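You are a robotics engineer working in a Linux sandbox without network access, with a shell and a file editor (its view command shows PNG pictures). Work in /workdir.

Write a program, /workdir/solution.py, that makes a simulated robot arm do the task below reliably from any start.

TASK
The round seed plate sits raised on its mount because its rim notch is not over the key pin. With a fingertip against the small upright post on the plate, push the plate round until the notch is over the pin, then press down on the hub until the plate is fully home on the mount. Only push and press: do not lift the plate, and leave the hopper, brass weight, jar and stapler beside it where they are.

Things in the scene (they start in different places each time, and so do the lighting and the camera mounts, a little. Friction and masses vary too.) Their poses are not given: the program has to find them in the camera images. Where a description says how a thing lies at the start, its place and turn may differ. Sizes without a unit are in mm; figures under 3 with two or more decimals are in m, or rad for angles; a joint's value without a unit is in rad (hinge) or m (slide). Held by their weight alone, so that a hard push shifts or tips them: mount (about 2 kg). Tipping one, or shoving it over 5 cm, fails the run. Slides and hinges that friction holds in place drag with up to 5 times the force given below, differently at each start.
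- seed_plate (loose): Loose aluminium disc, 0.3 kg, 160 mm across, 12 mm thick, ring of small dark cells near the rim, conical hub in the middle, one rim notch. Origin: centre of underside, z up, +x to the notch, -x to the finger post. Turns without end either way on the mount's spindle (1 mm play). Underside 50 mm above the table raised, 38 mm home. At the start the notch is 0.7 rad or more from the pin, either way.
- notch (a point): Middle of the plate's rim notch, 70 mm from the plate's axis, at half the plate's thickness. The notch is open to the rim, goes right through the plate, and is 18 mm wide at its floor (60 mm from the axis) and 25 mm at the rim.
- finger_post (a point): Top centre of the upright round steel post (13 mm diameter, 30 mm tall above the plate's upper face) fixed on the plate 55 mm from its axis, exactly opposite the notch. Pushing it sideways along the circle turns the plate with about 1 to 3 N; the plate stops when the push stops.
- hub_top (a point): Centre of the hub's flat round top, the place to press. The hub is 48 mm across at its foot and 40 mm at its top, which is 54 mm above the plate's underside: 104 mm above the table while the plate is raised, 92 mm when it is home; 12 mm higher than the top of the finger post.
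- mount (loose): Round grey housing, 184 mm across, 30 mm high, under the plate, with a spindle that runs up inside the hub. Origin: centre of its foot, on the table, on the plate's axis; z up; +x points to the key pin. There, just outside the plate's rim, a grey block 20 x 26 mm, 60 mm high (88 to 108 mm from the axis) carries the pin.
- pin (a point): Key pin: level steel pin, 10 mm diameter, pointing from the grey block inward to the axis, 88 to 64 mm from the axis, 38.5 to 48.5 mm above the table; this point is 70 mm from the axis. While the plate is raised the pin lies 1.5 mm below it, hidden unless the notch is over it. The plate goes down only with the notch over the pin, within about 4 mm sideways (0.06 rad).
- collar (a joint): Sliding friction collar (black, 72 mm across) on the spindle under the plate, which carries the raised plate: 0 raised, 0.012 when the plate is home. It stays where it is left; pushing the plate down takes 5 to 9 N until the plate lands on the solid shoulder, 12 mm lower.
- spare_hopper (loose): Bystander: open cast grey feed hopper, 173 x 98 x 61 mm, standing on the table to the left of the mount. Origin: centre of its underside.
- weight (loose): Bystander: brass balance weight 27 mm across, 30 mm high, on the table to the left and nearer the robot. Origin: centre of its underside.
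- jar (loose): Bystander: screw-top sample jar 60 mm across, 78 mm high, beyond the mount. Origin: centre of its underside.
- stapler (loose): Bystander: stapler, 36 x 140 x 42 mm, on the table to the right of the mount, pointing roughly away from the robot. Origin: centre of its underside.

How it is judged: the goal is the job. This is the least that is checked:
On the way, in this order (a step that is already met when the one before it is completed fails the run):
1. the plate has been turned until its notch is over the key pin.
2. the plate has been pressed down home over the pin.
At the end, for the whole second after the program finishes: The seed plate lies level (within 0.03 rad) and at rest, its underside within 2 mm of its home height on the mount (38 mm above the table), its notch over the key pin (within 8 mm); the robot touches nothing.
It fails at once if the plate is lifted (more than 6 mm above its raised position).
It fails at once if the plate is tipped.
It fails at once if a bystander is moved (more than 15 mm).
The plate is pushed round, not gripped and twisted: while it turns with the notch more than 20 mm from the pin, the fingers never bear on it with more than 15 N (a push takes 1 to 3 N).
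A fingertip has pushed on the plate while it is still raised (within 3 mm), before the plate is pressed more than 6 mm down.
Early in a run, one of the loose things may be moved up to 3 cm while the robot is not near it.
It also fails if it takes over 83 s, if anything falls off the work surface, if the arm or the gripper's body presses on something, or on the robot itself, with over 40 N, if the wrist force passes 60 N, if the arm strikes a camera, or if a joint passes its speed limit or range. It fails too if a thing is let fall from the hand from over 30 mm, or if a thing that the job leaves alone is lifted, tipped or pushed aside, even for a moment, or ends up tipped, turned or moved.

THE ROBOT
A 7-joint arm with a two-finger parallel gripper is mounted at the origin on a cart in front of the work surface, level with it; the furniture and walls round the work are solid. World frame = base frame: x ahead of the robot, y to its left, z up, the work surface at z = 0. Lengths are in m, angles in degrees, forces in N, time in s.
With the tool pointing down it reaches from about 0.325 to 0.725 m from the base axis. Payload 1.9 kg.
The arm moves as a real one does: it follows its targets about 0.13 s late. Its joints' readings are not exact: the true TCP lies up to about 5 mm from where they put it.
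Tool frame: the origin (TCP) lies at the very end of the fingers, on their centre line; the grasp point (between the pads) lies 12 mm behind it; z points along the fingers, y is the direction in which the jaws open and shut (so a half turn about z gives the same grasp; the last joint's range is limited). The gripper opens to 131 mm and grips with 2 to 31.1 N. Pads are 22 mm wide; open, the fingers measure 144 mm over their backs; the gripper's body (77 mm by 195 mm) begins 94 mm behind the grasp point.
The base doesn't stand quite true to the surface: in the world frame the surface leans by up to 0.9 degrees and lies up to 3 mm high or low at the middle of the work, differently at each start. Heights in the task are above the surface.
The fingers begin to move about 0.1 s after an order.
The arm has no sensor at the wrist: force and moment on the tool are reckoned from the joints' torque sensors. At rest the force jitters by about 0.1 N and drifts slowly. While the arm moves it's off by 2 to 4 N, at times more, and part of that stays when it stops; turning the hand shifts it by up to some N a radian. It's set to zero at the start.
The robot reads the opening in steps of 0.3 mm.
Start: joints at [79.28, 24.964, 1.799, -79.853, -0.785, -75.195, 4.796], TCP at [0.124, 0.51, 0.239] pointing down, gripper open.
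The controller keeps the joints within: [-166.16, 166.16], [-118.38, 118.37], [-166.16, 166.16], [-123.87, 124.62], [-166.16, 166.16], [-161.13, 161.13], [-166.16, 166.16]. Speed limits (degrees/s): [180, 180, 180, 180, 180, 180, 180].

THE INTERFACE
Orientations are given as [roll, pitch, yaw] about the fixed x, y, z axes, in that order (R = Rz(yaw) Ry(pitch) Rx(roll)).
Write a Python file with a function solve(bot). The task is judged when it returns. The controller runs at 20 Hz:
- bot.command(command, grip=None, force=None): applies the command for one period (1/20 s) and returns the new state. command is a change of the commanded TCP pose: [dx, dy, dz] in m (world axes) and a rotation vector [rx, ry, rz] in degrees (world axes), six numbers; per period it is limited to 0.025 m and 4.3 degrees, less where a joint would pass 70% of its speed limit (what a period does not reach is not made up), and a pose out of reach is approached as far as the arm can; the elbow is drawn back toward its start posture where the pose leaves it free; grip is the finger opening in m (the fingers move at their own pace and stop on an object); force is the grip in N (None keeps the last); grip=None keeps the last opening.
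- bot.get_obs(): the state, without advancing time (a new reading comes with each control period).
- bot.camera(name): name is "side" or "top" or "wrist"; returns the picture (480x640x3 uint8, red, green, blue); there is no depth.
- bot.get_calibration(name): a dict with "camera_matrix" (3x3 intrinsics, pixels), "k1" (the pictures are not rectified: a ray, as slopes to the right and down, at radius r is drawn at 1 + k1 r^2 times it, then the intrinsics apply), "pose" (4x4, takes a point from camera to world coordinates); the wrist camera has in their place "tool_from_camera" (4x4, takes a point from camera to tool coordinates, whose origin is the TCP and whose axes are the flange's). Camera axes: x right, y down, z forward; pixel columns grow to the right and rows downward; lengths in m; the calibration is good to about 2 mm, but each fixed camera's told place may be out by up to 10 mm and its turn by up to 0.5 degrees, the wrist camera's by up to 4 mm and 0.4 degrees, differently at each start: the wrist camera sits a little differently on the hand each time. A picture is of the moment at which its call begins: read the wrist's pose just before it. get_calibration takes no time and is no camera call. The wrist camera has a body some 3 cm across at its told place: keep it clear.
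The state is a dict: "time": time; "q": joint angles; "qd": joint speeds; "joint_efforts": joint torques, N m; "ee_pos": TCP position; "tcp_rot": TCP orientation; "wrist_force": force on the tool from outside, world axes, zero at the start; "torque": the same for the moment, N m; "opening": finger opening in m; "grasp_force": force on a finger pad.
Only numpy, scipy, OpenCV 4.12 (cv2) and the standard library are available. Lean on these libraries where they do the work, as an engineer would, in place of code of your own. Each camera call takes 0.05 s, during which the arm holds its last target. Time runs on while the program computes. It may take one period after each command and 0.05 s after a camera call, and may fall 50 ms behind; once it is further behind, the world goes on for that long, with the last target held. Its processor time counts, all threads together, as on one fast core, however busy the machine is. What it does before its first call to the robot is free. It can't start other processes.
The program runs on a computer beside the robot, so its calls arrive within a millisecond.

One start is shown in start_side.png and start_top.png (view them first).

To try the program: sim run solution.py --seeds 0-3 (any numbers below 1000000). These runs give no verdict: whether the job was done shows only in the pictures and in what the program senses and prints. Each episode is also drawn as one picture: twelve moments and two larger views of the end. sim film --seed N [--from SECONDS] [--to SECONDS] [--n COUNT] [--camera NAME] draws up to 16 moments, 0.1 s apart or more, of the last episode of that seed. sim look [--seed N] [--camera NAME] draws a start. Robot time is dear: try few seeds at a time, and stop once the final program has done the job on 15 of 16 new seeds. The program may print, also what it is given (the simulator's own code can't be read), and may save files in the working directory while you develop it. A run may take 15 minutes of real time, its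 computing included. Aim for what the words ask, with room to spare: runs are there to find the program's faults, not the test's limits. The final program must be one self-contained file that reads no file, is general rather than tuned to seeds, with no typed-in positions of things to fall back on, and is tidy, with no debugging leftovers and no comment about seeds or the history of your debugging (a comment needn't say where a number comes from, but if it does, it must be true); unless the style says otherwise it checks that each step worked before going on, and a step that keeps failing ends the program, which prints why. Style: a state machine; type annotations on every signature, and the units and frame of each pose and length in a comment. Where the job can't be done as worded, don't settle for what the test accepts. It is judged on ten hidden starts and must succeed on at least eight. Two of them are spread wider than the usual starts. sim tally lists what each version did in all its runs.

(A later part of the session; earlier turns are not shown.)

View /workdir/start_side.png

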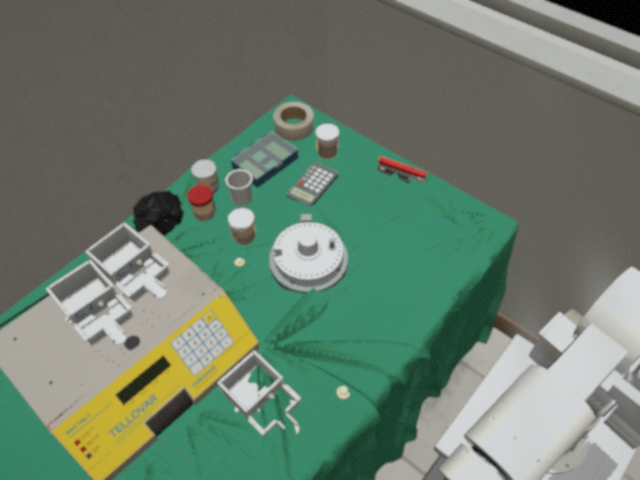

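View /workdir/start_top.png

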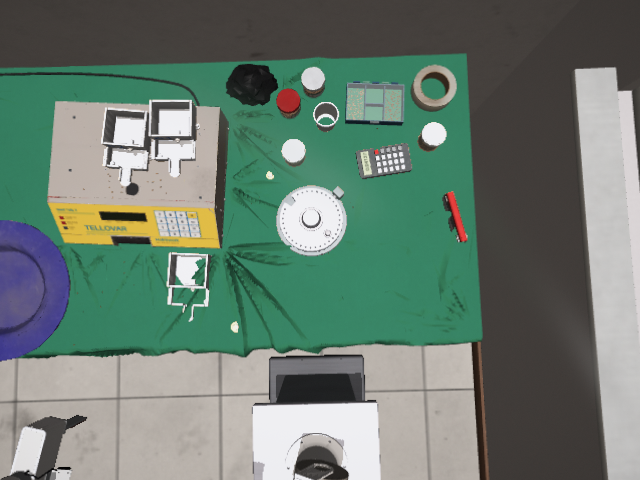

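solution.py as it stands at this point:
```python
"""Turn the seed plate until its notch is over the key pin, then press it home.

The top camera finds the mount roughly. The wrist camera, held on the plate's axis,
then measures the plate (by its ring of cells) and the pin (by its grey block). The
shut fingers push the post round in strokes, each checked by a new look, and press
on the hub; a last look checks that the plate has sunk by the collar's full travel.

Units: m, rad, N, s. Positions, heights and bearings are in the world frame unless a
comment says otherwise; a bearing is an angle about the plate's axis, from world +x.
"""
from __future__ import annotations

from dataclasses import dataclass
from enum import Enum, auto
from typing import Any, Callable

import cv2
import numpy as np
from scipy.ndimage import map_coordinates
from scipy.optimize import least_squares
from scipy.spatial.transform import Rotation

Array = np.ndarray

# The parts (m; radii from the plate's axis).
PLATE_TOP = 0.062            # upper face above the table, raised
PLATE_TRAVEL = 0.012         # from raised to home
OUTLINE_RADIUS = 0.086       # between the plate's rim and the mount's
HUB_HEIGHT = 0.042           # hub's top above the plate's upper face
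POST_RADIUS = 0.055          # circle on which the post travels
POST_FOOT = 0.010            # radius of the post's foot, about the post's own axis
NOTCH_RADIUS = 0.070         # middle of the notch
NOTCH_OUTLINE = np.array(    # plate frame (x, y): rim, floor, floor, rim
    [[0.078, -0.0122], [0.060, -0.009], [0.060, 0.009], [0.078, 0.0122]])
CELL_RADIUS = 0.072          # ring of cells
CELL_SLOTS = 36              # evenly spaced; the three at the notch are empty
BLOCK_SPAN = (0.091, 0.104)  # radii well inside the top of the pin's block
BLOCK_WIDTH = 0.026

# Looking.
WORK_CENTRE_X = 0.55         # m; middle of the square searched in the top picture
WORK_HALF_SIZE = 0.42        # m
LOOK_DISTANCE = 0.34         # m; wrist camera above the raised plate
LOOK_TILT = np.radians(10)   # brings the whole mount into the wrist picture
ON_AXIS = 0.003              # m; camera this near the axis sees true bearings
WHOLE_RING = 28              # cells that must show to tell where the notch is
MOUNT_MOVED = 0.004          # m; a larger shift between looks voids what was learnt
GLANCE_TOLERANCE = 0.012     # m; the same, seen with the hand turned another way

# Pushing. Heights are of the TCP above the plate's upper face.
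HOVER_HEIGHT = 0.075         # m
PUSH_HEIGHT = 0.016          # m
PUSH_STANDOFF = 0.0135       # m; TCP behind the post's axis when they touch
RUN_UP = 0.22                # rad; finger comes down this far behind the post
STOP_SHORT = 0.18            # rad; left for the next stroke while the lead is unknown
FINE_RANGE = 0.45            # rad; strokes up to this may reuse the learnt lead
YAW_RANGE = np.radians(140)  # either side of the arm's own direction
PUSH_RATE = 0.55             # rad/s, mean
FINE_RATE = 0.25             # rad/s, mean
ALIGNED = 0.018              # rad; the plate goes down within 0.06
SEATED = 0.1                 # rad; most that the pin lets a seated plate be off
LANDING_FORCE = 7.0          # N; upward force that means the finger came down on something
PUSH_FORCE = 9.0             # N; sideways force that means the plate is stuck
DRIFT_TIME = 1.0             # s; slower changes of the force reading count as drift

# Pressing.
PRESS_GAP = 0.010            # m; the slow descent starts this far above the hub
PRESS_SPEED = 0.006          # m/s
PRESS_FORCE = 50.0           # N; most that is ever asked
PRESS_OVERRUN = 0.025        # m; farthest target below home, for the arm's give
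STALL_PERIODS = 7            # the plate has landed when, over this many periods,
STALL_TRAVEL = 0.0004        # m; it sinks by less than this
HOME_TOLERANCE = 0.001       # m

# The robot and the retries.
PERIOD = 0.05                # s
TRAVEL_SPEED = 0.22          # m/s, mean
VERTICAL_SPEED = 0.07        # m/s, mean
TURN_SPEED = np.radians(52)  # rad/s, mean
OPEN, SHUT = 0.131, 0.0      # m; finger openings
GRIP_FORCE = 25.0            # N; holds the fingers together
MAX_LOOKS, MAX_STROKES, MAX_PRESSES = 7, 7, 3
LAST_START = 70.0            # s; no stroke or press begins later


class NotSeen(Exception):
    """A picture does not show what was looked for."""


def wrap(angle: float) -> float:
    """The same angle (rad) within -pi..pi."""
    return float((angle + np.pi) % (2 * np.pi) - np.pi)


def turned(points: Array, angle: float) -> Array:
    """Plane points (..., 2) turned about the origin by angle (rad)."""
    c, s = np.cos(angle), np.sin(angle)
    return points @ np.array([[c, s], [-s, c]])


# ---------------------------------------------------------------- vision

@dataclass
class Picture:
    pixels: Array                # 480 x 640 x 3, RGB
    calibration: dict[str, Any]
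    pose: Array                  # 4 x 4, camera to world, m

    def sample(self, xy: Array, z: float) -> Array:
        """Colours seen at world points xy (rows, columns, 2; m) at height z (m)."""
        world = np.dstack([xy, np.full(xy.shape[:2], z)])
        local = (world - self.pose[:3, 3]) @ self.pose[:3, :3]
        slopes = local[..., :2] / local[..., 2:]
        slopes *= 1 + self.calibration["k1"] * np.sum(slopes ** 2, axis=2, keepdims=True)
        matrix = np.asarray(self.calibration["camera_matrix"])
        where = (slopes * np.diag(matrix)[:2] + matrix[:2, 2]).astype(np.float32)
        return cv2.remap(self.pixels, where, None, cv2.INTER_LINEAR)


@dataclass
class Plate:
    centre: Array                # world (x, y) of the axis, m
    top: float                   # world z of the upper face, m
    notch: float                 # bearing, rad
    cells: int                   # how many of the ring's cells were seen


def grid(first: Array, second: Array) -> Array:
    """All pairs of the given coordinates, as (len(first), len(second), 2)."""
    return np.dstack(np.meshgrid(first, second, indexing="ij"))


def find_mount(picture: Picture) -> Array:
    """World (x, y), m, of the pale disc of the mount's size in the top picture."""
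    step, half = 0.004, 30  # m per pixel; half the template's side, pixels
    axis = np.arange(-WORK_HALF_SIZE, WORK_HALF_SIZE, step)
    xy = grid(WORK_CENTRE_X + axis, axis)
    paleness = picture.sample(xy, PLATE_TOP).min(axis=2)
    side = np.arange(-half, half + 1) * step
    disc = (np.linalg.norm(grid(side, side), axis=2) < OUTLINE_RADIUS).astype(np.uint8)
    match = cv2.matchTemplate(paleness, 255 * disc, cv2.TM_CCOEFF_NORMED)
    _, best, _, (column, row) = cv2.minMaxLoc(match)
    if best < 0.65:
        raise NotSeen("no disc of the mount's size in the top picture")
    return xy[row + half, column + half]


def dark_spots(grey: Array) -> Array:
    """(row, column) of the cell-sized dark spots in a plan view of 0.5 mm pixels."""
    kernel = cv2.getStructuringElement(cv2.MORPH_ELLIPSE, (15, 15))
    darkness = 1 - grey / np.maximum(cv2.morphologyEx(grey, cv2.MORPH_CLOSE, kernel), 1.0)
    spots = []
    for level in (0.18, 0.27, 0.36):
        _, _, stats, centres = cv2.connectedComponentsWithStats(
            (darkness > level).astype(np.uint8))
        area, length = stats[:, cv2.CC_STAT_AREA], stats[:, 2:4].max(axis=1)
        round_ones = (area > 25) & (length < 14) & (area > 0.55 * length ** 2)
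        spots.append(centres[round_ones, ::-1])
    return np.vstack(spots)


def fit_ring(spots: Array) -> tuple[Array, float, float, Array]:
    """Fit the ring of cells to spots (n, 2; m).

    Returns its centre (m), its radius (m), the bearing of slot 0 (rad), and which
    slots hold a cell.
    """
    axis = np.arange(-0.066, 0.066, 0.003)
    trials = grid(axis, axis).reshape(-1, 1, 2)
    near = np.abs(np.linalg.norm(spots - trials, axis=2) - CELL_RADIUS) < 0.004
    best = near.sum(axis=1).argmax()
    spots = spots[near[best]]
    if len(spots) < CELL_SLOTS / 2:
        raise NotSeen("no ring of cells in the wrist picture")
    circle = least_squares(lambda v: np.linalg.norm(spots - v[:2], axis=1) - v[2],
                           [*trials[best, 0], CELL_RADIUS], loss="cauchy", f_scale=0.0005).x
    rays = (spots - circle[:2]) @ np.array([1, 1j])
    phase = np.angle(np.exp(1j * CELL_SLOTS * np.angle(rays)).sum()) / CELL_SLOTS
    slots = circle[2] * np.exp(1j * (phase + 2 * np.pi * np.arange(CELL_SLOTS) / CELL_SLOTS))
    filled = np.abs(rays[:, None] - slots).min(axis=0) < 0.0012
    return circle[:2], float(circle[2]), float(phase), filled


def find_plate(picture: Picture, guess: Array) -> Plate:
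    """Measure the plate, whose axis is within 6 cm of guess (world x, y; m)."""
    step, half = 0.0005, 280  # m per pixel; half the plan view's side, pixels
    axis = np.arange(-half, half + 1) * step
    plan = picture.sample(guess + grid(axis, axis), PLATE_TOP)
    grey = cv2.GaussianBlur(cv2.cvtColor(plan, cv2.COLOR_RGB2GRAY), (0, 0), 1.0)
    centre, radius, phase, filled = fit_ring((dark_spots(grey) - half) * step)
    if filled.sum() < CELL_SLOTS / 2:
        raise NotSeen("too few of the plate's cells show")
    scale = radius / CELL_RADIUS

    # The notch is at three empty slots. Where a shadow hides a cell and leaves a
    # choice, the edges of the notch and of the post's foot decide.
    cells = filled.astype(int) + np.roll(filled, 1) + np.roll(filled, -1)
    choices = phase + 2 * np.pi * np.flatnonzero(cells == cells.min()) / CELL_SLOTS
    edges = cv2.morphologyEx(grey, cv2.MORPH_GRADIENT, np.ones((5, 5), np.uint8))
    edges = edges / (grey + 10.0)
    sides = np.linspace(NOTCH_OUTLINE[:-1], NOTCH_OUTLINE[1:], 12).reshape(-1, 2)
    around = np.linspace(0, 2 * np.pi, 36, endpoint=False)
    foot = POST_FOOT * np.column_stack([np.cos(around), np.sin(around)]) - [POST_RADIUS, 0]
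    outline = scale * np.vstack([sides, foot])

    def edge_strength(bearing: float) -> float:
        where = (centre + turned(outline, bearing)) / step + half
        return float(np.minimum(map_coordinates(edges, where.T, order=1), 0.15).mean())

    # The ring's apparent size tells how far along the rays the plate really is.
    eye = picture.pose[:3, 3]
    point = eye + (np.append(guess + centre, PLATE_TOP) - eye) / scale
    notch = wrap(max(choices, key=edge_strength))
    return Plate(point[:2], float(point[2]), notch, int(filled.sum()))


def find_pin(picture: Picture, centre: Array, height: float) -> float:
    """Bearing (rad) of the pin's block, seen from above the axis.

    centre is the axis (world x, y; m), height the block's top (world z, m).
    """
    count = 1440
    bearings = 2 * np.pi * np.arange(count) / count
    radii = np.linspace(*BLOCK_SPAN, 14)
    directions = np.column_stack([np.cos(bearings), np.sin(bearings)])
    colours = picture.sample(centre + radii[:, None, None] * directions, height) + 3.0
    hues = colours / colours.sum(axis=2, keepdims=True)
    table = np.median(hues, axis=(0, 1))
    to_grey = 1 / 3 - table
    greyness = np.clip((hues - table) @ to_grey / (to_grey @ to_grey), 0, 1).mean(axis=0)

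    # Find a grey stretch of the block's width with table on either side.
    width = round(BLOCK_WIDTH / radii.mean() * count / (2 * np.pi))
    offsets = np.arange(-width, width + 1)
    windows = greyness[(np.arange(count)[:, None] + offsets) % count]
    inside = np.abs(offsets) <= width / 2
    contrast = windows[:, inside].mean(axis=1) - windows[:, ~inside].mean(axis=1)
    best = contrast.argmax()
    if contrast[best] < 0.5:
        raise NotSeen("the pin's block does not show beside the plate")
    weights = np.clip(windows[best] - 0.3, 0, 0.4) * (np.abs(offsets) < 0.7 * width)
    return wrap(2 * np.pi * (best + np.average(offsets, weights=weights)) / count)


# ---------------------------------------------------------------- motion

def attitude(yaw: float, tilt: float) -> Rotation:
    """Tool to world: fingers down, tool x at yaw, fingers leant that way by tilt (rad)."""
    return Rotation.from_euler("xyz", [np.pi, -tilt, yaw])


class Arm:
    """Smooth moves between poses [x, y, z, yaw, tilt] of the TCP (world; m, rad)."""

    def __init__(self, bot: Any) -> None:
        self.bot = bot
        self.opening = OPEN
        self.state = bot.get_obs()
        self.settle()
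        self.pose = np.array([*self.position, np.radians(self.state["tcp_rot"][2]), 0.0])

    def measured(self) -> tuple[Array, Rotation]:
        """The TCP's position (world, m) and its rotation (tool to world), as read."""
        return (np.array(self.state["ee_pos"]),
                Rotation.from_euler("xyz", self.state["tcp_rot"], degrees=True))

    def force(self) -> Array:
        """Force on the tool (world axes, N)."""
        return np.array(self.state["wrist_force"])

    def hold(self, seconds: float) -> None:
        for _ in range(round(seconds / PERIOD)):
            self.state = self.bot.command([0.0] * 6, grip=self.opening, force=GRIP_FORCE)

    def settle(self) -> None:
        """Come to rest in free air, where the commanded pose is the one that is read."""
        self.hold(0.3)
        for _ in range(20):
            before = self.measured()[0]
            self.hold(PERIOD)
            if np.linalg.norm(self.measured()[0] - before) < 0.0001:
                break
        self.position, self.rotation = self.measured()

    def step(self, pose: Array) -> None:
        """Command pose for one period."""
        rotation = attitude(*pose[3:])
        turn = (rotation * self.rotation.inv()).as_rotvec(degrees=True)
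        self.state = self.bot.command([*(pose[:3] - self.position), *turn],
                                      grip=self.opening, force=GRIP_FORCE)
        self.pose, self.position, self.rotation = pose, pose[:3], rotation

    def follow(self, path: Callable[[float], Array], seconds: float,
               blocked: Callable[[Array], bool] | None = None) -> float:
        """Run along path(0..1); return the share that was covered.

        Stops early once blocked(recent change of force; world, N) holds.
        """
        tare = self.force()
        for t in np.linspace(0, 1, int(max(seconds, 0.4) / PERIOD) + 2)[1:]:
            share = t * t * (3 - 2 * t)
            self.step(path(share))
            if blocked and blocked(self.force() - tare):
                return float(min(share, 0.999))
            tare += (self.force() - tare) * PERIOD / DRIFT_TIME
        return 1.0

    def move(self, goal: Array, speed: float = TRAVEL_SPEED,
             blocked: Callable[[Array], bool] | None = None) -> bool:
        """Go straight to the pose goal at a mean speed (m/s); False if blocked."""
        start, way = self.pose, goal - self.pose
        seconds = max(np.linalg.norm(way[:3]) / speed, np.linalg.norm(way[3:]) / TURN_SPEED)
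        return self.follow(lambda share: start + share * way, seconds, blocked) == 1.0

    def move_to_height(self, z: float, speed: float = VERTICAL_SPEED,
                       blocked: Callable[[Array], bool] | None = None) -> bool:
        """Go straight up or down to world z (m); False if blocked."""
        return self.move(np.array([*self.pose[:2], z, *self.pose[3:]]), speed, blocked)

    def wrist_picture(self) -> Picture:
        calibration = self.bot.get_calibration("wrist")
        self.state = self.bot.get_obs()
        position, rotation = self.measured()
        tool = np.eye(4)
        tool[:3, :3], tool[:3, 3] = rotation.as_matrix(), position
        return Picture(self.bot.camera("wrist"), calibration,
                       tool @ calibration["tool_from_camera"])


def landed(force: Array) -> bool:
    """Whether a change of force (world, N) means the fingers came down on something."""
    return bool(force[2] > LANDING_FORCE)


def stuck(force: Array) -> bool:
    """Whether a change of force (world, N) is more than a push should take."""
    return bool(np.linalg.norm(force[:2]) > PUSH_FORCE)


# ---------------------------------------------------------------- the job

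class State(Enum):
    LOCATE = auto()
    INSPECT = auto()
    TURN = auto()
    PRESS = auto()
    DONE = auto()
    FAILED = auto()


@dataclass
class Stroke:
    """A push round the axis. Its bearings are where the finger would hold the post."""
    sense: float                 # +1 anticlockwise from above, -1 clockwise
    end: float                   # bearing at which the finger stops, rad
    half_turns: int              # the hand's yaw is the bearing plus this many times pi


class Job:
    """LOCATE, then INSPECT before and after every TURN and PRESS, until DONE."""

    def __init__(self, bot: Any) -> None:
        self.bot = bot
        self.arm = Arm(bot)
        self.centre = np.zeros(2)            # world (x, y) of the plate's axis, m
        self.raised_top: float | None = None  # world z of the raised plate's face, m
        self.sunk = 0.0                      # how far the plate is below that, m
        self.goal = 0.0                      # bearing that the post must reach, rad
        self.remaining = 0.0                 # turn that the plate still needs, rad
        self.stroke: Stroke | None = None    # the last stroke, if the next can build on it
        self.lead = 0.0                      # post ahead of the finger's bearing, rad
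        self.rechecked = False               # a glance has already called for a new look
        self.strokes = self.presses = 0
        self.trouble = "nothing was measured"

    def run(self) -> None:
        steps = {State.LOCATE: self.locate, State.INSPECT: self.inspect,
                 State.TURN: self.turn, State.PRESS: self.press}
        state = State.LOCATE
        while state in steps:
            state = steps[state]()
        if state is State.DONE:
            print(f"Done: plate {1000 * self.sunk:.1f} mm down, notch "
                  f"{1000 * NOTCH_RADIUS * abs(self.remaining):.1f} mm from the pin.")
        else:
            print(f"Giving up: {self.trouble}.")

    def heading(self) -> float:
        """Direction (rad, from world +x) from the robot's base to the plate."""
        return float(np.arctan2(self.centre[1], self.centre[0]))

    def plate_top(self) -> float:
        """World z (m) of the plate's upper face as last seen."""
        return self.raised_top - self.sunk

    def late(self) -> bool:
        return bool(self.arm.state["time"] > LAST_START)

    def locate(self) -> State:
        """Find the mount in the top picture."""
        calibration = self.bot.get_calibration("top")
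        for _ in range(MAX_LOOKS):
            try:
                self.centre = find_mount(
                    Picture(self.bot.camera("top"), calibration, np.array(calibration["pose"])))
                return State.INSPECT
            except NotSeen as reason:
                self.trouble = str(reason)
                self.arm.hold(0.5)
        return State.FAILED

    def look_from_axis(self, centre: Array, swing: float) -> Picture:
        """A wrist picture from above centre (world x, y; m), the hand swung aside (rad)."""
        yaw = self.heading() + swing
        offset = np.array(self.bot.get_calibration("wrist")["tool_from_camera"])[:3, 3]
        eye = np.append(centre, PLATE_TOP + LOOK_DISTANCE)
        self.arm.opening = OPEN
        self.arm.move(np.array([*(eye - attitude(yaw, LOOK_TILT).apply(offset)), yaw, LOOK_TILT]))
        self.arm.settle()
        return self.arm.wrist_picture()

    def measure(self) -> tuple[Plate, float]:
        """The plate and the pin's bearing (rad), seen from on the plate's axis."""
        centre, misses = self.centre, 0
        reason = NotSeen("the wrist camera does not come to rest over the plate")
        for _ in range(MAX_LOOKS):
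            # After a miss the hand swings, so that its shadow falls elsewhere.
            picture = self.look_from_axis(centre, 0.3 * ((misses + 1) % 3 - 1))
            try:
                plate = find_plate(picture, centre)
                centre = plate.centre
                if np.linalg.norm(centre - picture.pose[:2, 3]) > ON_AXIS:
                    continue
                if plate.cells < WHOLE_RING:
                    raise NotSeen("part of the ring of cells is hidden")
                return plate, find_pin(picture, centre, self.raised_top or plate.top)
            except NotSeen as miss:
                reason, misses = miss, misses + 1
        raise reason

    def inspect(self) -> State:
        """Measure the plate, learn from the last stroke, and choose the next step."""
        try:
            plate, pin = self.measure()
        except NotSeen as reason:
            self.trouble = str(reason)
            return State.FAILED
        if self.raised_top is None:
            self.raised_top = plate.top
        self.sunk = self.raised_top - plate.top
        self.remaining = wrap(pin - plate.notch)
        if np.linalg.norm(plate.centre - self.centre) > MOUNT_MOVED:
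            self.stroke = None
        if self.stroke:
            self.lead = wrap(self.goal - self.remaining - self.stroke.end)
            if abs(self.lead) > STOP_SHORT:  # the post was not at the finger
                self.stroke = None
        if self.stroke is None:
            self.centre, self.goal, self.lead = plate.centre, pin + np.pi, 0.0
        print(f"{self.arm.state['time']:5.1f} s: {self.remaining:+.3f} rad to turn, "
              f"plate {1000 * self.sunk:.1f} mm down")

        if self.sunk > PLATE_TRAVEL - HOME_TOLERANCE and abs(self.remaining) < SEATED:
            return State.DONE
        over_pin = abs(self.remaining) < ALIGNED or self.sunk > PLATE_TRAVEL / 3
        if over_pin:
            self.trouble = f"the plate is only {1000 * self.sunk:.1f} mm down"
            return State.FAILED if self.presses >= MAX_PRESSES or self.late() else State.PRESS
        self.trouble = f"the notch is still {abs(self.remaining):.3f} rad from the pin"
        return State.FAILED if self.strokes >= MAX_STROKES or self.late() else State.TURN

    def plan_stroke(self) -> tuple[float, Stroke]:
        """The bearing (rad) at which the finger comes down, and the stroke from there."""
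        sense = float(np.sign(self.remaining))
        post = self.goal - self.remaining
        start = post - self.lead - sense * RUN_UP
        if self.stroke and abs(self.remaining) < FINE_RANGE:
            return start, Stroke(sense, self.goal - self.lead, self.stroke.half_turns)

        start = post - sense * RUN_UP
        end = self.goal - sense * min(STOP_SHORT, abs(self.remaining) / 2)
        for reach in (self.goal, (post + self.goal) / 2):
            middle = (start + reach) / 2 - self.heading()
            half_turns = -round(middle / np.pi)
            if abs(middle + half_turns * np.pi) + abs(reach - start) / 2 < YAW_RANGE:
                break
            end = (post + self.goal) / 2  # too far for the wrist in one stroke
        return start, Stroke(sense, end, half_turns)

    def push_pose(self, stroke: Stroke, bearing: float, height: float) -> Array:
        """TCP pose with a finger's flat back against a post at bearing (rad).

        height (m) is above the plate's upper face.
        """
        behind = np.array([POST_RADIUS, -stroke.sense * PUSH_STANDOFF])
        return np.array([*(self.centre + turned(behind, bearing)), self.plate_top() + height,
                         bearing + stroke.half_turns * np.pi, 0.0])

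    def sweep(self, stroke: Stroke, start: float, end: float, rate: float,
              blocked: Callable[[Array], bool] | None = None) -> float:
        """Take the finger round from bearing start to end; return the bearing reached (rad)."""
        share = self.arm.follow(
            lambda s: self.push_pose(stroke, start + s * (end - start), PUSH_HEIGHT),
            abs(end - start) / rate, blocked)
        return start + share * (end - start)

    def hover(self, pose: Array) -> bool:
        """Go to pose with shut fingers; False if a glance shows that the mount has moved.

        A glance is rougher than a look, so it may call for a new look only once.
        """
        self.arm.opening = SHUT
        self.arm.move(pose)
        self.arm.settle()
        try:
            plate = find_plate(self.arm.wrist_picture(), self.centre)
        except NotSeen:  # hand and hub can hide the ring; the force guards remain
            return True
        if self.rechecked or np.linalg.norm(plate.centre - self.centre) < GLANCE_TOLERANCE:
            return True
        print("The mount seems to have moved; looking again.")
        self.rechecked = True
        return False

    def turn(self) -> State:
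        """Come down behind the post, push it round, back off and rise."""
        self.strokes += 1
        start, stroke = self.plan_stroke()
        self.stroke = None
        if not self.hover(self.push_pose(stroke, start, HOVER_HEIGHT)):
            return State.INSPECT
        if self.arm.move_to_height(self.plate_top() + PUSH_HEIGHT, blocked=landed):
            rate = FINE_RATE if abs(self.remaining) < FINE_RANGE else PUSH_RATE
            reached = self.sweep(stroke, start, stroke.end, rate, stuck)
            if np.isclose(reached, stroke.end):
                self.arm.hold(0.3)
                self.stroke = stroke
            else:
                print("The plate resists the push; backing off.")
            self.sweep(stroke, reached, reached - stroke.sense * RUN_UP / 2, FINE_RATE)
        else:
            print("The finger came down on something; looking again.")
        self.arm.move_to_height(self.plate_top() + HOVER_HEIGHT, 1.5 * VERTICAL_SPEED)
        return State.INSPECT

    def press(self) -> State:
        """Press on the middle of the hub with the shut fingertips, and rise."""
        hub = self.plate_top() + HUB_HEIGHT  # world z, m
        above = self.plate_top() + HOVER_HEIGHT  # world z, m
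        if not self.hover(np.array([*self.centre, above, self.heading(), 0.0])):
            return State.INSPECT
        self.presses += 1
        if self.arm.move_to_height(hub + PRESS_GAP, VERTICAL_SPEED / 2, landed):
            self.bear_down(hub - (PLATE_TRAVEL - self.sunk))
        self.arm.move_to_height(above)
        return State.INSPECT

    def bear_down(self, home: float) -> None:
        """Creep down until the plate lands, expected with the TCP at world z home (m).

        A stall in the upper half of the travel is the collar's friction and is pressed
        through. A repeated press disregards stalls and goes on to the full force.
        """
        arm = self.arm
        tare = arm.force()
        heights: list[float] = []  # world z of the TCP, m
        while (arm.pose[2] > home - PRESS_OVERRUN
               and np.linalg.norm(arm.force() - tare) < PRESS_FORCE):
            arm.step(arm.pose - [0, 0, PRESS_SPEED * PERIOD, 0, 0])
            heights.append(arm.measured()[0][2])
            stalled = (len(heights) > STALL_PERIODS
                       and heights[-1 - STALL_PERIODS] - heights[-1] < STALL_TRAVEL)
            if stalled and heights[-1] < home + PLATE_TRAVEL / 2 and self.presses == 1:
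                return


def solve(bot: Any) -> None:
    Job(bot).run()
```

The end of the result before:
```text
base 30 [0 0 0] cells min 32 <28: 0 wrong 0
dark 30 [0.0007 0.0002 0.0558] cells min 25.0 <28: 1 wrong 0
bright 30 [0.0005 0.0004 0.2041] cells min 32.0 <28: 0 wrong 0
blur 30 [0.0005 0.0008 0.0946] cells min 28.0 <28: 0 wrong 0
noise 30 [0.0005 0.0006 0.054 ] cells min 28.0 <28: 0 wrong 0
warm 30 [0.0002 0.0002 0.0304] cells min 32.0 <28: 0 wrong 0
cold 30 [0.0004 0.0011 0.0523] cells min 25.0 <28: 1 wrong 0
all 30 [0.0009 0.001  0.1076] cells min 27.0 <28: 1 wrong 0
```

```bash
cd /workdir; python3 - <<'E'
s=open('solution.py').read()
a=s.index("    spots = spots[near[best]]"); b=s.index("    phase = np.angle")
s=s[:a]+'''    voters = spots[near[best]]
    if len(voters) < CELL_SLOTS / 2:
        raise NotSeen("no ring of cells in the wrist picture")
    circle = least_squares(lambda v: np.linalg.norm(voters - v[:2], axis=1) - v[2],
                           [*trials[best, 0], CELL_RADIUS], loss="cauchy", f_scale=0.0005).x
    rays = (spots - circle[:2]) @ np.array([1, 1j])
    rays = rays[np.abs(np.abs(rays) - circle[2]) < 0.0015]
    if len(rays) < CELL_SLOTS / 2:
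        raise NotSeen("the dark spots in the wrist picture do not lie on a ring")
'''+s[b:]
open('solution.py','w').write(s)
E
python3 t2.py && sim run solution.py --seeds 100-107
```

```text
base 30 [0 0 0] cells min 32 <28: 0 wrong 0
dark 30 [0.0002 0.0002 0.0558] cells min 32.0 <28: 0 wrong 0
bright 30 [0.0005 0.0004 0.2041] cells min 32.0 <28: 0 wrong 0
blur 30 [0.0003 0.0008 0.0946] cells min 32.0 <28: 0 wrong 0
noise 30 [0.0001 0.0006 0.054 ] cells min 32.0 <28: 0 wrong 0
warm 30 [0.0001 0.0002 0.0304] cells min 32.0 <28: 0 wrong 0
cold 30 [0.0001 0.0011 0.0523] cells min 32.0 <28: 0 wrong 0
all 30 [0.0003 0.001  0.1076] cells min 32.0 <28: 0 wrong 0
seed 100: ran (35.5 s)
  peaks (forces smoothed over 0.04 s; joint_speed as a share of its limit): {'wrist_N': 14.64, 'joint_speed': 0.35}
  printed:
      5.2 s: +1.140 rad to turn, plate 0.0 mm down
     12.4 s: +0.222 rad to turn, plate 0.2 mm down
     19.4 s: -0.019 rad to turn, plate 0.1 mm down
     26.1 s: -0.008 rad to turn, plate 0.1 mm down
     34.1 s: -0.015 rad to turn, plate 12.3 mm down
    Done: plate 12.3 mm down, notch 1.1 mm from the pin.
seed 101: ran (31.55 s)
  peaks (forces smoothed over 0.04 s; joint_speed as a share of its limit): {'wrist_N': 15.69, 'joint_speed': 0.39}
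  printed:
      5.0 s: -2.478 rad to turn, plate 0.0 mm down
     15.7 s: -0.242 rad to turn, plate 0.2 mm down
     22.1 s: -0.003 rad to turn, plate 0.3 mm down
     30.2 s: -0.004 rad to turn, plate 12.2 mm down
    Done: plate 12.2 mm down, notch 0.2 mm from the pin.
seed 102: ran (33.6 s)
  peaks (forces smoothed over 0.04 s; joint_speed as a share of its limit): {'wrist_N': 15.87, 'joint_speed': 0.37}
  printed:
      4.8 s: +2.825 rad to turn, plate 0.0 mm down
     16.4 s: +0.264 rad to turn, plate 0.2 mm down
     24.9 s: -0.010 rad to turn, plate 0.1 mm down
     32.2 s: -0.014 rad to turn, plate 12.2 mm down
    Done: plate 12.2 mm down, notch 1.0 mm from the pin.
seed 103: ran (30.4 s)
  peaks (forces smoothed over 0.04 s; joint_speed as a share of its limit): {'wrist_N': 18.55, 'joint_speed': 0.39}
  printed:
      5.0 s: +2.355 rad to turn, plate 0.0 mm down
     15.8 s: +0.141 rad to turn, plate 0.3 mm down
     21.4 s: +0.008 rad to turn, plate 0.2 mm down
     29.1 s: +0.009 rad to turn, plate 12.3 mm down
    Done: plate 12.3 mm down, notch 0.6 mm from the pin.
seed 104: ran (34.5 s)
  peaks (forces smoothed over 0.04 s; joint_speed as a share of its limit): {'wrist_N': 15.43, 'joint_speed': 0.42}
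  printed:
      5.0 s: -2.714 rad to turn, plate 0.0 mm down
     16.2 s: -0.215 rad to turn, plate 0.4 mm down
     25.3 s: +0.009 rad to turn, plate 0.5 mm down
     33.1 s: +0.010 rad to turn, plate 12.3 mm down
    Done: plate 12.3 mm down, notch 0.7 mm from the pin.
seed 105: ran (44.0 s)
  peaks (forces smoothed over 0.04 s; joint_speed as a share of its limit): {'wrist_N': 17.45, 'joint_speed': 0.39}
  printed:
      4.3 s: +2.946 rad to turn, plate 0.0 mm down
     16.4 s: +0.207 rad to turn, plate -0.1 mm down
     25.4 s: -0.023 rad to turn, plate -0.0 mm down
     34.5 s: -0.000 rad to turn, plate -0.1 mm down
     42.6 s: -0.006 rad to turn, plate 12.1 mm down
    Done: plate 12.1 mm down, notch 0.5 mm from the pin.
seed 106: ran (29.35 s)
  peaks (forces smoothed over 0.04 s; joint_speed as a share of its limit): {'wrist_N': 17.44, 'joint_speed': 0.41}
  printed:
      5.2 s: -1.637 rad to turn, plate 0.0 mm down
     13.3 s: -0.193 rad to turn, plate 0.2 mm down
     19.8 s: +0.004 rad to turn, plate 0.2 mm down
     28.0 s: +0.003 rad to turn, plate 12.3 mm down
    Done: plate 12.3 mm down, notch 0.2 mm from the pin.
seed 107: ran (32.0 s)
  peaks (forces smoothed over 0.04 s; joint_speed as a share of its limit): {'wrist_N': 14.16, 'joint_speed': 0.42}
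  printed:
      5.3 s: +0.755 rad to turn, plate 0.0 mm down
     11.6 s: +0.176 rad to turn, plate 0.3 mm down
     17.5 s: -0.024 rad to turn, plate 0.3 mm down
     23.1 s: +0.004 rad to turn, plate 0.3 mm down
     30.6 s: +0.008 rad to turn, plate 12.4 mm down
    Done: plate 12.4 mm down, notch 0.5 mm from the pin.
seed 100 drawn, picture: /workdir/pics/film_18_100.png
seed 101 drawn, picture: /workdir/pics/film_18_101.png
seed 102 drawn, picture: /workdir/pics/film_18_102.png
seed 103 drawn, picture: /workdir/pics/film_18_103.png
seed 104 drawn, picture: /workdir/pics/film_18_104.png
seed 105 drawn, picture: /workdir/pics/film_18_105.png
seed 106 drawn, picture: /workdir/pics/film_18_106.png
seed 107 drawn, picture: /workdir/pics/film_18_107.png
8 run
```

```bash
cd /workdir; sim run solution.py --seeds 108-115 | grep -v drawn; sim tally
python3 - <<'E'
import cv2,glob,numpy as np
t=[]
for s in range(100,116):
    im=cv2.imread(sorted(glob.glob(f'pics/film_*_{s}.png'))[-1])
    t.append((im[705:1025,140:460], np.hstack([cv2.resize(im[y+50:y+200,x+40:x+260],(240,164)) for x,y in((0,0),(900,450))])))
cv2.imwrite('m.png',np.vstack([np.hstack([a for a,_ in t[i:i+4]]) for i in range(0,16,4)]))
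cv2.imwrite('m1.png',np.vstack([np.hstack([b for _,b in t[i:i+4]]) for i in range(0,16,4)]))
E
```

View /workdir/m.png

View /workdir/m1.png

```bash
cd /workdir; sed -n '/^class State/,$p' solution.py
```

```text
seed 108: ran (30.65 s)
  peaks (forces smoothed over 0.04 s; joint_speed as a share of its limit): {'wrist_N': 14.82, 'joint_speed': 0.38}
  printed:
      5.0 s: +1.220 rad to turn, plate 0.0 mm down
     13.2 s: +0.204 rad to turn, plate 0.1 mm down
     21.5 s: -0.009 rad to turn, plate -0.0 mm down
     29.3 s: -0.015 rad to turn, plate 12.3 mm down
    Done: plate 12.3 mm down, notch 1.1 mm from the pin.
seed 109: ran (44.1 s)
  peaks (forces smoothed over 0.04 s; joint_speed as a share of its limit): {'wrist_N': 15.45, 'joint_speed': 0.37}
  printed:
      5.0 s: +3.123 rad to turn, plate 0.0 mm down
     17.5 s: +0.279 rad to turn, plate 0.1 mm down
     26.1 s: -0.039 rad to turn, plate 0.0 mm down
     34.5 s: -0.006 rad to turn, plate -0.0 mm down
     42.8 s: -0.021 rad to turn, plate 12.2 mm down
    Done: plate 12.2 mm down, notch 1.5 mm from the pin.
seed 110: ran (34.7 s)
  peaks (forces smoothed over 0.04 s; joint_speed as a share of its limit): {'wrist_N': 15.16, 'joint_speed': 0.38}
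  printed:
      5.1 s: +2.152 rad to turn, plate 0.0 mm down
     15.4 s: +0.195 rad to turn, plate 0.0 mm down
     24.9 s: -0.009 rad to turn, plate 0.0 mm down
     33.4 s: -0.012 rad to turn, plate 12.3 mm down
    Done: plate 12.3 mm down, notch 0.8 mm from the pin.
seed 111: ran (27.8 s, 0.05 s of it while the program computed)
  peaks (forces smoothed over 0.04 s; joint_speed as a share of its limit): {'wrist_N': 17.22, 'joint_speed': 0.41}
  printed:
      5.1 s: +0.855 rad to turn, plate 0.0 mm down
     12.3 s: +0.175 rad to turn, plate 0.4 mm down
     18.6 s: -0.016 rad to turn, plate 0.4 mm down
     26.4 s: -0.016 rad to turn, plate 12.4 mm down
    Done: plate 12.4 mm down, notch 1.1 mm from the pin.
seed 112: ran (36.65 s)
  peaks (forces smoothed over 0.04 s; joint_speed as a share of its limit): {'wrist_N': 17.92, 'joint_speed': 0.41}
  printed:
      4.7 s: -1.981 rad to turn, plate 0.0 mm down
     12.5 s: -0.976 rad to turn, plate 0.3 mm down
     20.5 s: -0.128 rad to turn, plate 0.0 mm down
     27.4 s: +0.004 rad to turn, plate 0.0 mm down
     35.3 s: +0.002 rad to turn, plate 12.2 mm down
    Done: plate 12.2 mm down, notch 0.1 mm from the pin.
seed 113: ran (29.1 s)
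  peaks (forces smoothed over 0.04 s; joint_speed as a share of its limit): {'wrist_N': 15.96, 'joint_speed': 0.4}
  printed:
      5.2 s: -1.531 rad to turn, plate 0.0 mm down
     13.3 s: -0.209 rad to turn, plate 0.2 mm down
     19.7 s: +0.008 rad to turn, plate 0.4 mm down
     27.8 s: +0.009 rad to turn, plate 12.4 mm down
    Done: plate 12.4 mm down, notch 0.6 mm from the pin.
seed 114: ran (37.75 s)
  peaks (forces smoothed over 0.04 s; joint_speed as a share of its limit): {'wrist_N': 18.88, 'joint_speed': 0.4}
  printed:
      4.8 s: +3.078 rad to turn, plate 0.0 mm down
     13.6 s: +1.591 rad to turn, plate 0.2 mm down
     22.8 s: +0.177 rad to turn, plate 0.4 mm down
     29.1 s: -0.001 rad to turn, plate 0.2 mm down
     36.4 s: -0.001 rad to turn, plate 12.3 mm down
    Done: plate 12.3 mm down, notch 0.0 mm from the pin.
seed 115: ran (36.75 s)
  peaks (forces smoothed over 0.04 s; joint_speed as a share of its limit): {'wrist_N': 17.64, 'joint_speed': 0.45}
  printed:
      4.8 s: -2.700 rad to turn, plate 0.0 mm down
     13.6 s: -1.471 rad to turn, plate 0.2 mm down
     21.9 s: -0.225 rad to turn, plate 0.0 mm down
     28.4 s: +0.015 rad to turn, plate 0.2 mm down
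     35.4 s: +0.018 rad to turn, plate 12.2 mm down
    Done: plate 12.2 mm down, notch 1.3 mm from the pin.
8 run
version 1, p0.py: 1 runs, on seeds 0; peak wrist force 0 N, highest fall 0 mm, largest shift of a thing to be left alone 0 mm
version 2, p1.py: 2 runs, on seeds 1,4; peak wrist force 0 N, highest fall 0 mm, largest shift of a thing to be left alone 0 mm
version 3, dev.py: 2 runs, on seeds 0-1; peak wrist force 23 N, highest fall 0 mm, largest shift of a thing to be left alone 0 mm
version 4, dev.py: 5 runs, on seeds 2-6; peak wrist force 18 N, highest fall 0 mm, largest shift of a thing to be left alone 0 mm
version 5, solution.py as it stands: 16 runs, on seeds 100-115; peak wrist force 19 N, highest fall 0 mm, largest shift of a thing to be left alone 0 mm
```

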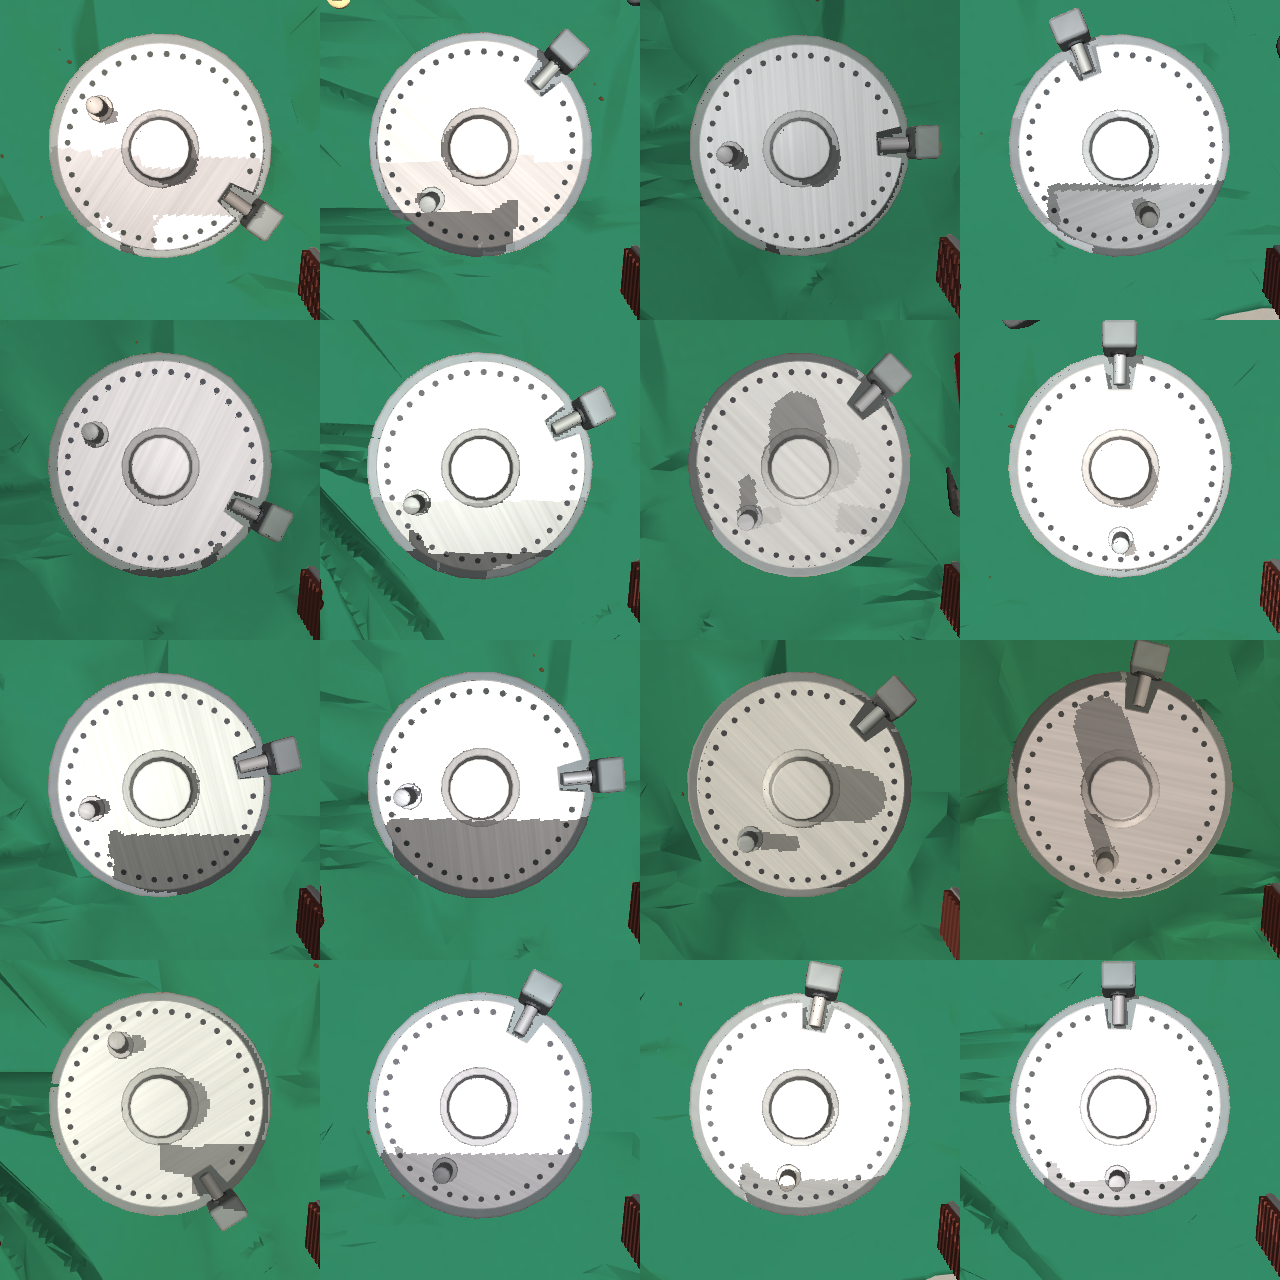

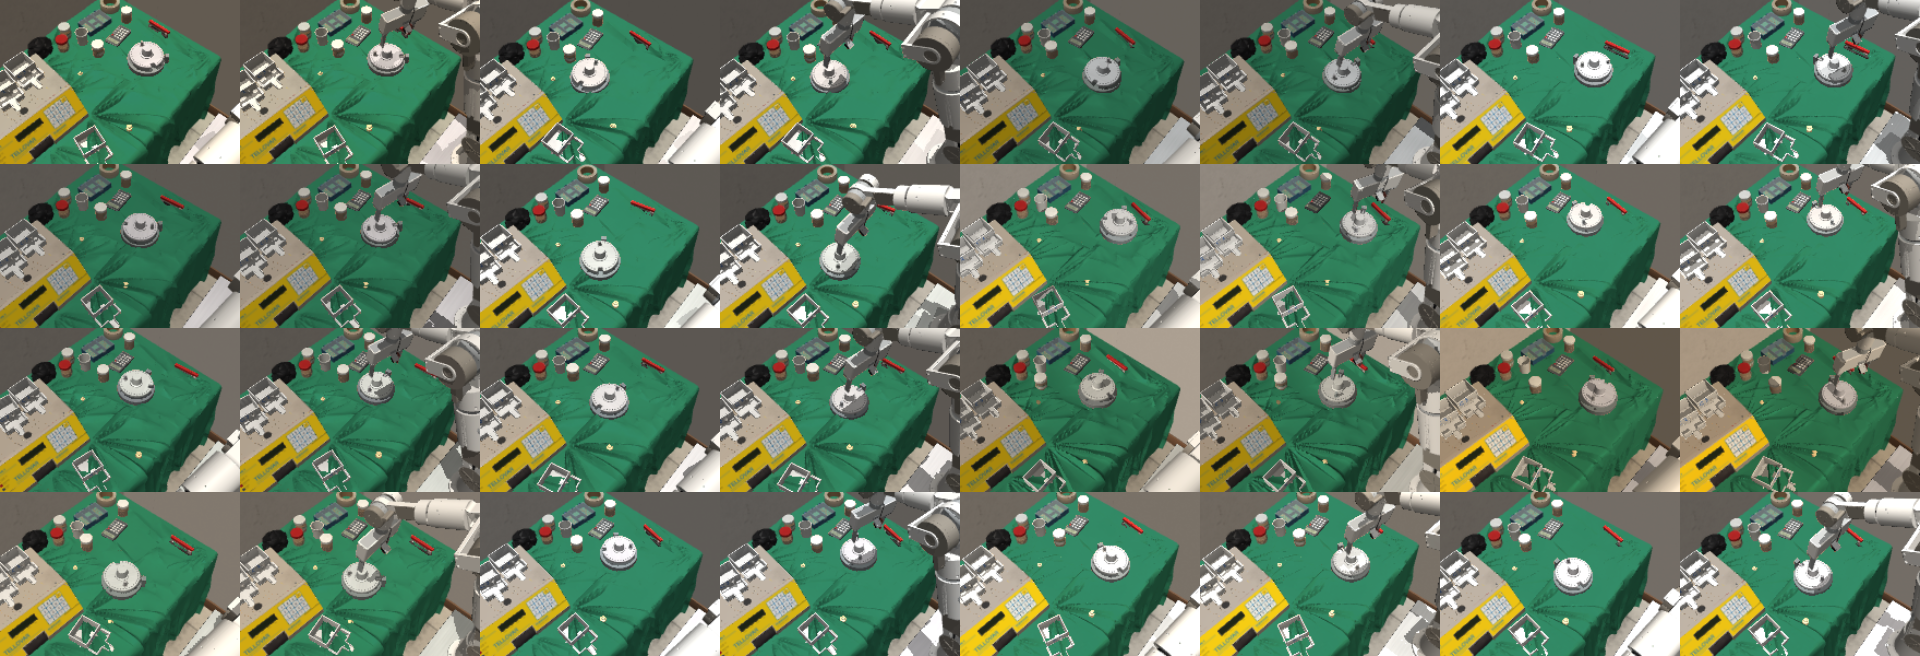

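```text
class State(Enum):
    LOCATE = auto()
    INSPECT = auto()
    TURN = auto()
    PRESS = auto()
    DONE = auto()
    FAILED = auto()


@dataclass
class Stroke:
    """A push round the axis. Its bearings are where the finger would hold the post."""
    sense: float                 # +1 anticlockwise from above, -1 clockwise
    end: float                   # bearing at which the finger stops, rad
    half_turns: int              # the hand's yaw is the bearing plus this many times pi


class Job:
    """LOCATE, then INSPECT before and after every TURN and PRESS, until DONE."""

    def __init__(self, bot: Any) -> None:
        self.bot = bot
        self.arm = Arm(bot)
        self.centre = np.zeros(2)            # world (x, y) of the plate's axis, m
        self.raised_top: float | None = None  # world z of the raised plate's face, m
        self.sunk = 0.0                      # how far the plate is below that, m
        self.goal = 0.0                      # bearing that the post must reach, rad
        self.remaining = 0.0                 # turn that the plate still needs, rad
        self.stroke: Stroke | None = None    # the last stroke, if the next can build on it
        self.lead = 0.0                      # post ahead of the finger's bearing, rad
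        self.rechecked = False               # a glance has already called for a new look
        self.strokes = self.presses = 0
        self.trouble = "nothing was measured"

    def run(self) -> None:
        steps = {State.LOCATE: self.locate, State.INSPECT: self.inspect,
                 State.TURN: self.turn, State.PRESS: self.press}
        state = State.LOCATE
        while state in steps:
            state = steps[state]()
        if state is State.DONE:
            print(f"Done: plate {1000 * self.sunk:.1f} mm down, notch "
                  f"{1000 * NOTCH_RADIUS * abs(self.remaining):.1f} mm from the pin.")
        else:
            print(f"Giving up: {self.trouble}.")

    def heading(self) -> float:
        """Direction (rad, from world +x) from the robot's base to the plate."""
        return float(np.arctan2(self.centre[1], self.centre[0]))

    def plate_top(self) -> float:
        """World z (m) of the plate's upper face as last seen."""
        return self.raised_top - self.sunk

    def late(self) -> bool:
        return bool(self.arm.state["time"] > LAST_START)

    def locate(self) -> State:
        """Find the mount in the top picture."""
        calibration = self.bot.get_calibration("top")
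        for _ in range(MAX_LOOKS):
            try:
                self.centre = find_mount(
                    Picture(self.bot.camera("top"), calibration, np.array(calibration["pose"])))
                return State.INSPECT
            except NotSeen as reason:
                self.trouble = str(reason)
                self.arm.hold(0.5)
        return State.FAILED

    def look_from_axis(self, centre: Array, swing: float) -> Picture:
        """A wrist picture from above centre (world x, y; m), the hand swung aside (rad)."""
        yaw = self.heading() + swing
        offset = np.array(self.bot.get_calibration("wrist")["tool_from_camera"])[:3, 3]
        eye = np.append(centre, PLATE_TOP + LOOK_DISTANCE)
        self.arm.opening = OPEN
        self.arm.move(np.array([*(eye - attitude(yaw, LOOK_TILT).apply(offset)), yaw, LOOK_TILT]))
        self.arm.settle()
        return self.arm.wrist_picture()

    def measure(self) -> tuple[Plate, float]:
        """The plate and the pin's bearing (rad), seen from on the plate's axis."""
        centre, misses = self.centre, 0
        reason = NotSeen("the wrist camera does not come to rest over the plate")
        for _ in range(MAX_LOOKS):
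            # After a miss the hand swings, so that its shadow falls elsewhere.
            picture = self.look_from_axis(centre, 0.3 * ((misses + 1) % 3 - 1))
            try:
                plate = find_plate(picture, centre)
                centre = plate.centre
                if np.linalg.norm(centre - picture.pose[:2, 3]) > ON_AXIS:
                    continue
                if plate.cells < WHOLE_RING:
                    raise NotSeen("part of the ring of cells is hidden")
                return plate, find_pin(picture, centre, self.raised_top or plate.top)
            except NotSeen as miss:
                reason, misses = miss, misses + 1
        raise reason

    def inspect(self) -> State:
        """Measure the plate, learn from the last stroke, and choose the next step."""
        try:
            plate, pin = self.measure()
        except NotSeen as reason:
            self.trouble = str(reason)
            return State.FAILED
        if self.raised_top is None:
            self.raised_top = plate.top
        self.sunk = self.raised_top - plate.top
        self.remaining = wrap(pin - plate.notch)
        if np.linalg.norm(plate.centre - self.centre) > MOUNT_MOVED:
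            self.stroke = None
        if self.stroke:
            self.lead = wrap(self.goal - self.remaining - self.stroke.end)
            if abs(self.lead) > STOP_SHORT:  # the post was not at the finger
                self.stroke = None
        if self.stroke is None:
            self.centre, self.goal, self.lead = plate.centre, pin + np.pi, 0.0
        print(f"{self.arm.state['time']:5.1f} s: {self.remaining:+.3f} rad to turn, "
              f"plate {1000 * self.sunk:.1f} mm down")

        if self.sunk > PLATE_TRAVEL - HOME_TOLERANCE and abs(self.remaining) < SEATED:
            return State.DONE
        over_pin = abs(self.remaining) < ALIGNED or self.sunk > PLATE_TRAVEL / 3
        if over_pin:
            self.trouble = f"the plate is only {1000 * self.sunk:.1f} mm down"
            return State.FAILED if self.presses >= MAX_PRESSES or self.late() else State.PRESS
        self.trouble = f"the notch is still {abs(self.remaining):.3f} rad from the pin"
        return State.FAILED if self.strokes >= MAX_STROKES or self.late() else State.TURN

    def plan_stroke(self) -> tuple[float, Stroke]:
        """The bearing (rad) at which the finger comes down, and the stroke from there."""
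        sense = float(np.sign(self.remaining))
        post = self.goal - self.remaining
        start = post - self.lead - sense * RUN_UP
        if self.stroke and abs(self.remaining) < FINE_RANGE:
            return start, Stroke(sense, self.goal - self.lead, self.stroke.half_turns)

        start = post - sense * RUN_UP
        end = self.goal - sense * min(STOP_SHORT, abs(self.remaining) / 2)
        for reach in (self.goal, (post + self.goal) / 2):
            middle = (start + reach) / 2 - self.heading()
            half_turns = -round(middle / np.pi)
            if abs(middle + half_turns * np.pi) + abs(reach - start) / 2 < YAW_RANGE:
                break
            end = (post + self.goal) / 2  # too far for the wrist in one stroke
        return start, Stroke(sense, end, half_turns)

    def push_pose(self, stroke: Stroke, bearing: float, height: float) -> Array:
        """TCP pose with a finger's flat back against a post at bearing (rad).

        height (m) is above the plate's upper face.
        """
        behind = np.array([POST_RADIUS, -stroke.sense * PUSH_STANDOFF])
        return np.array([*(self.centre + turned(behind, bearing)), self.plate_top() + height,
                         bearing + stroke.half_turns * np.pi, 0.0])

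    def sweep(self, stroke: Stroke, start: float, end: float, rate: float,
              blocked: Callable[[Array], bool] | None = None) -> float:
        """Take the finger round from bearing start to end; return the bearing reached (rad)."""
        share = self.arm.follow(
            lambda s: self.push_pose(stroke, start + s * (end - start), PUSH_HEIGHT),
            abs(end - start) / rate, blocked)
        return start + share * (end - start)

    def hover(self, pose: Array) -> bool:
        """Go to pose with shut fingers; False if a glance shows that the mount has moved.

        A glance is rougher than a look, so it may call for a new look only once.
        """
        self.arm.opening = SHUT
        self.arm.move(pose)
        self.arm.settle()
        try:
            plate = find_plate(self.arm.wrist_picture(), self.centre)
        except NotSeen:  # hand and hub can hide the ring; the force guards remain
            return True
        if self.rechecked or np.linalg.norm(plate.centre - self.centre) < GLANCE_TOLERANCE:
            return True
        print("The mount seems to have moved; looking again.")
        self.rechecked = True
        return False

    def turn(self) -> State:
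        """Come down behind the post, push it round, back off and rise."""
        self.strokes += 1
        start, stroke = self.plan_stroke()
        self.stroke = None
        if not self.hover(self.push_pose(stroke, start, HOVER_HEIGHT)):
            return State.INSPECT
        if self.arm.move_to_height(self.plate_top() + PUSH_HEIGHT, blocked=landed):
            rate = FINE_RATE if abs(self.remaining) < FINE_RANGE else PUSH_RATE
            reached = self.sweep(stroke, start, stroke.end, rate, stuck)
            if np.isclose(reached, stroke.end):
                self.arm.hold(0.3)
                self.stroke = stroke
            else:
                print("The plate resists the push; backing off.")
            self.sweep(stroke, reached, reached - stroke.sense * RUN_UP / 2, FINE_RATE)
        else:
            print("The finger came down on something; looking again.")
        self.arm.move_to_height(self.plate_top() + HOVER_HEIGHT, 1.5 * VERTICAL_SPEED)
        return State.INSPECT

    def press(self) -> State:
        """Press on the middle of the hub with the shut fingertips, and rise."""
        hub = self.plate_top() + HUB_HEIGHT  # world z, m
        above = self.plate_top() + HOVER_HEIGHT  # world z, m
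        if not self.hover(np.array([*self.centre, above, self.heading(), 0.0])):
            return State.INSPECT
        self.presses += 1
        if self.arm.move_to_height(hub + PRESS_GAP, VERTICAL_SPEED / 2, landed):
            self.bear_down(hub - (PLATE_TRAVEL - self.sunk))
        self.arm.move_to_height(above)
        return State.INSPECT

    def bear_down(self, home: float) -> None:
        """Creep down until the plate lands, expected with the TCP at world z home (m).

        A stall in the upper half of the travel is the collar's friction and is pressed
        through. A repeated press disregards stalls and goes on to the full force.
        """
        arm = self.arm
        tare = arm.force()
        heights: list[float] = []  # world z of the TCP, m
        while (arm.pose[2] > home - PRESS_OVERRUN
               and np.linalg.norm(arm.force() - tare) < PRESS_FORCE):
            arm.step(arm.pose - [0, 0, PRESS_SPEED * PERIOD, 0, 0])
            heights.append(arm.measured()[0][2])
            stalled = (len(heights) > STALL_PERIODS
                       and heights[-1 - STALL_PERIODS] - heights[-1] < STALL_TRAVEL)
            if stalled and heights[-1] < home + PLATE_TRAVEL / 2 and self.presses == 1:
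                return


def solve(bot: Any) -> None:
    Job(bot).run()
```

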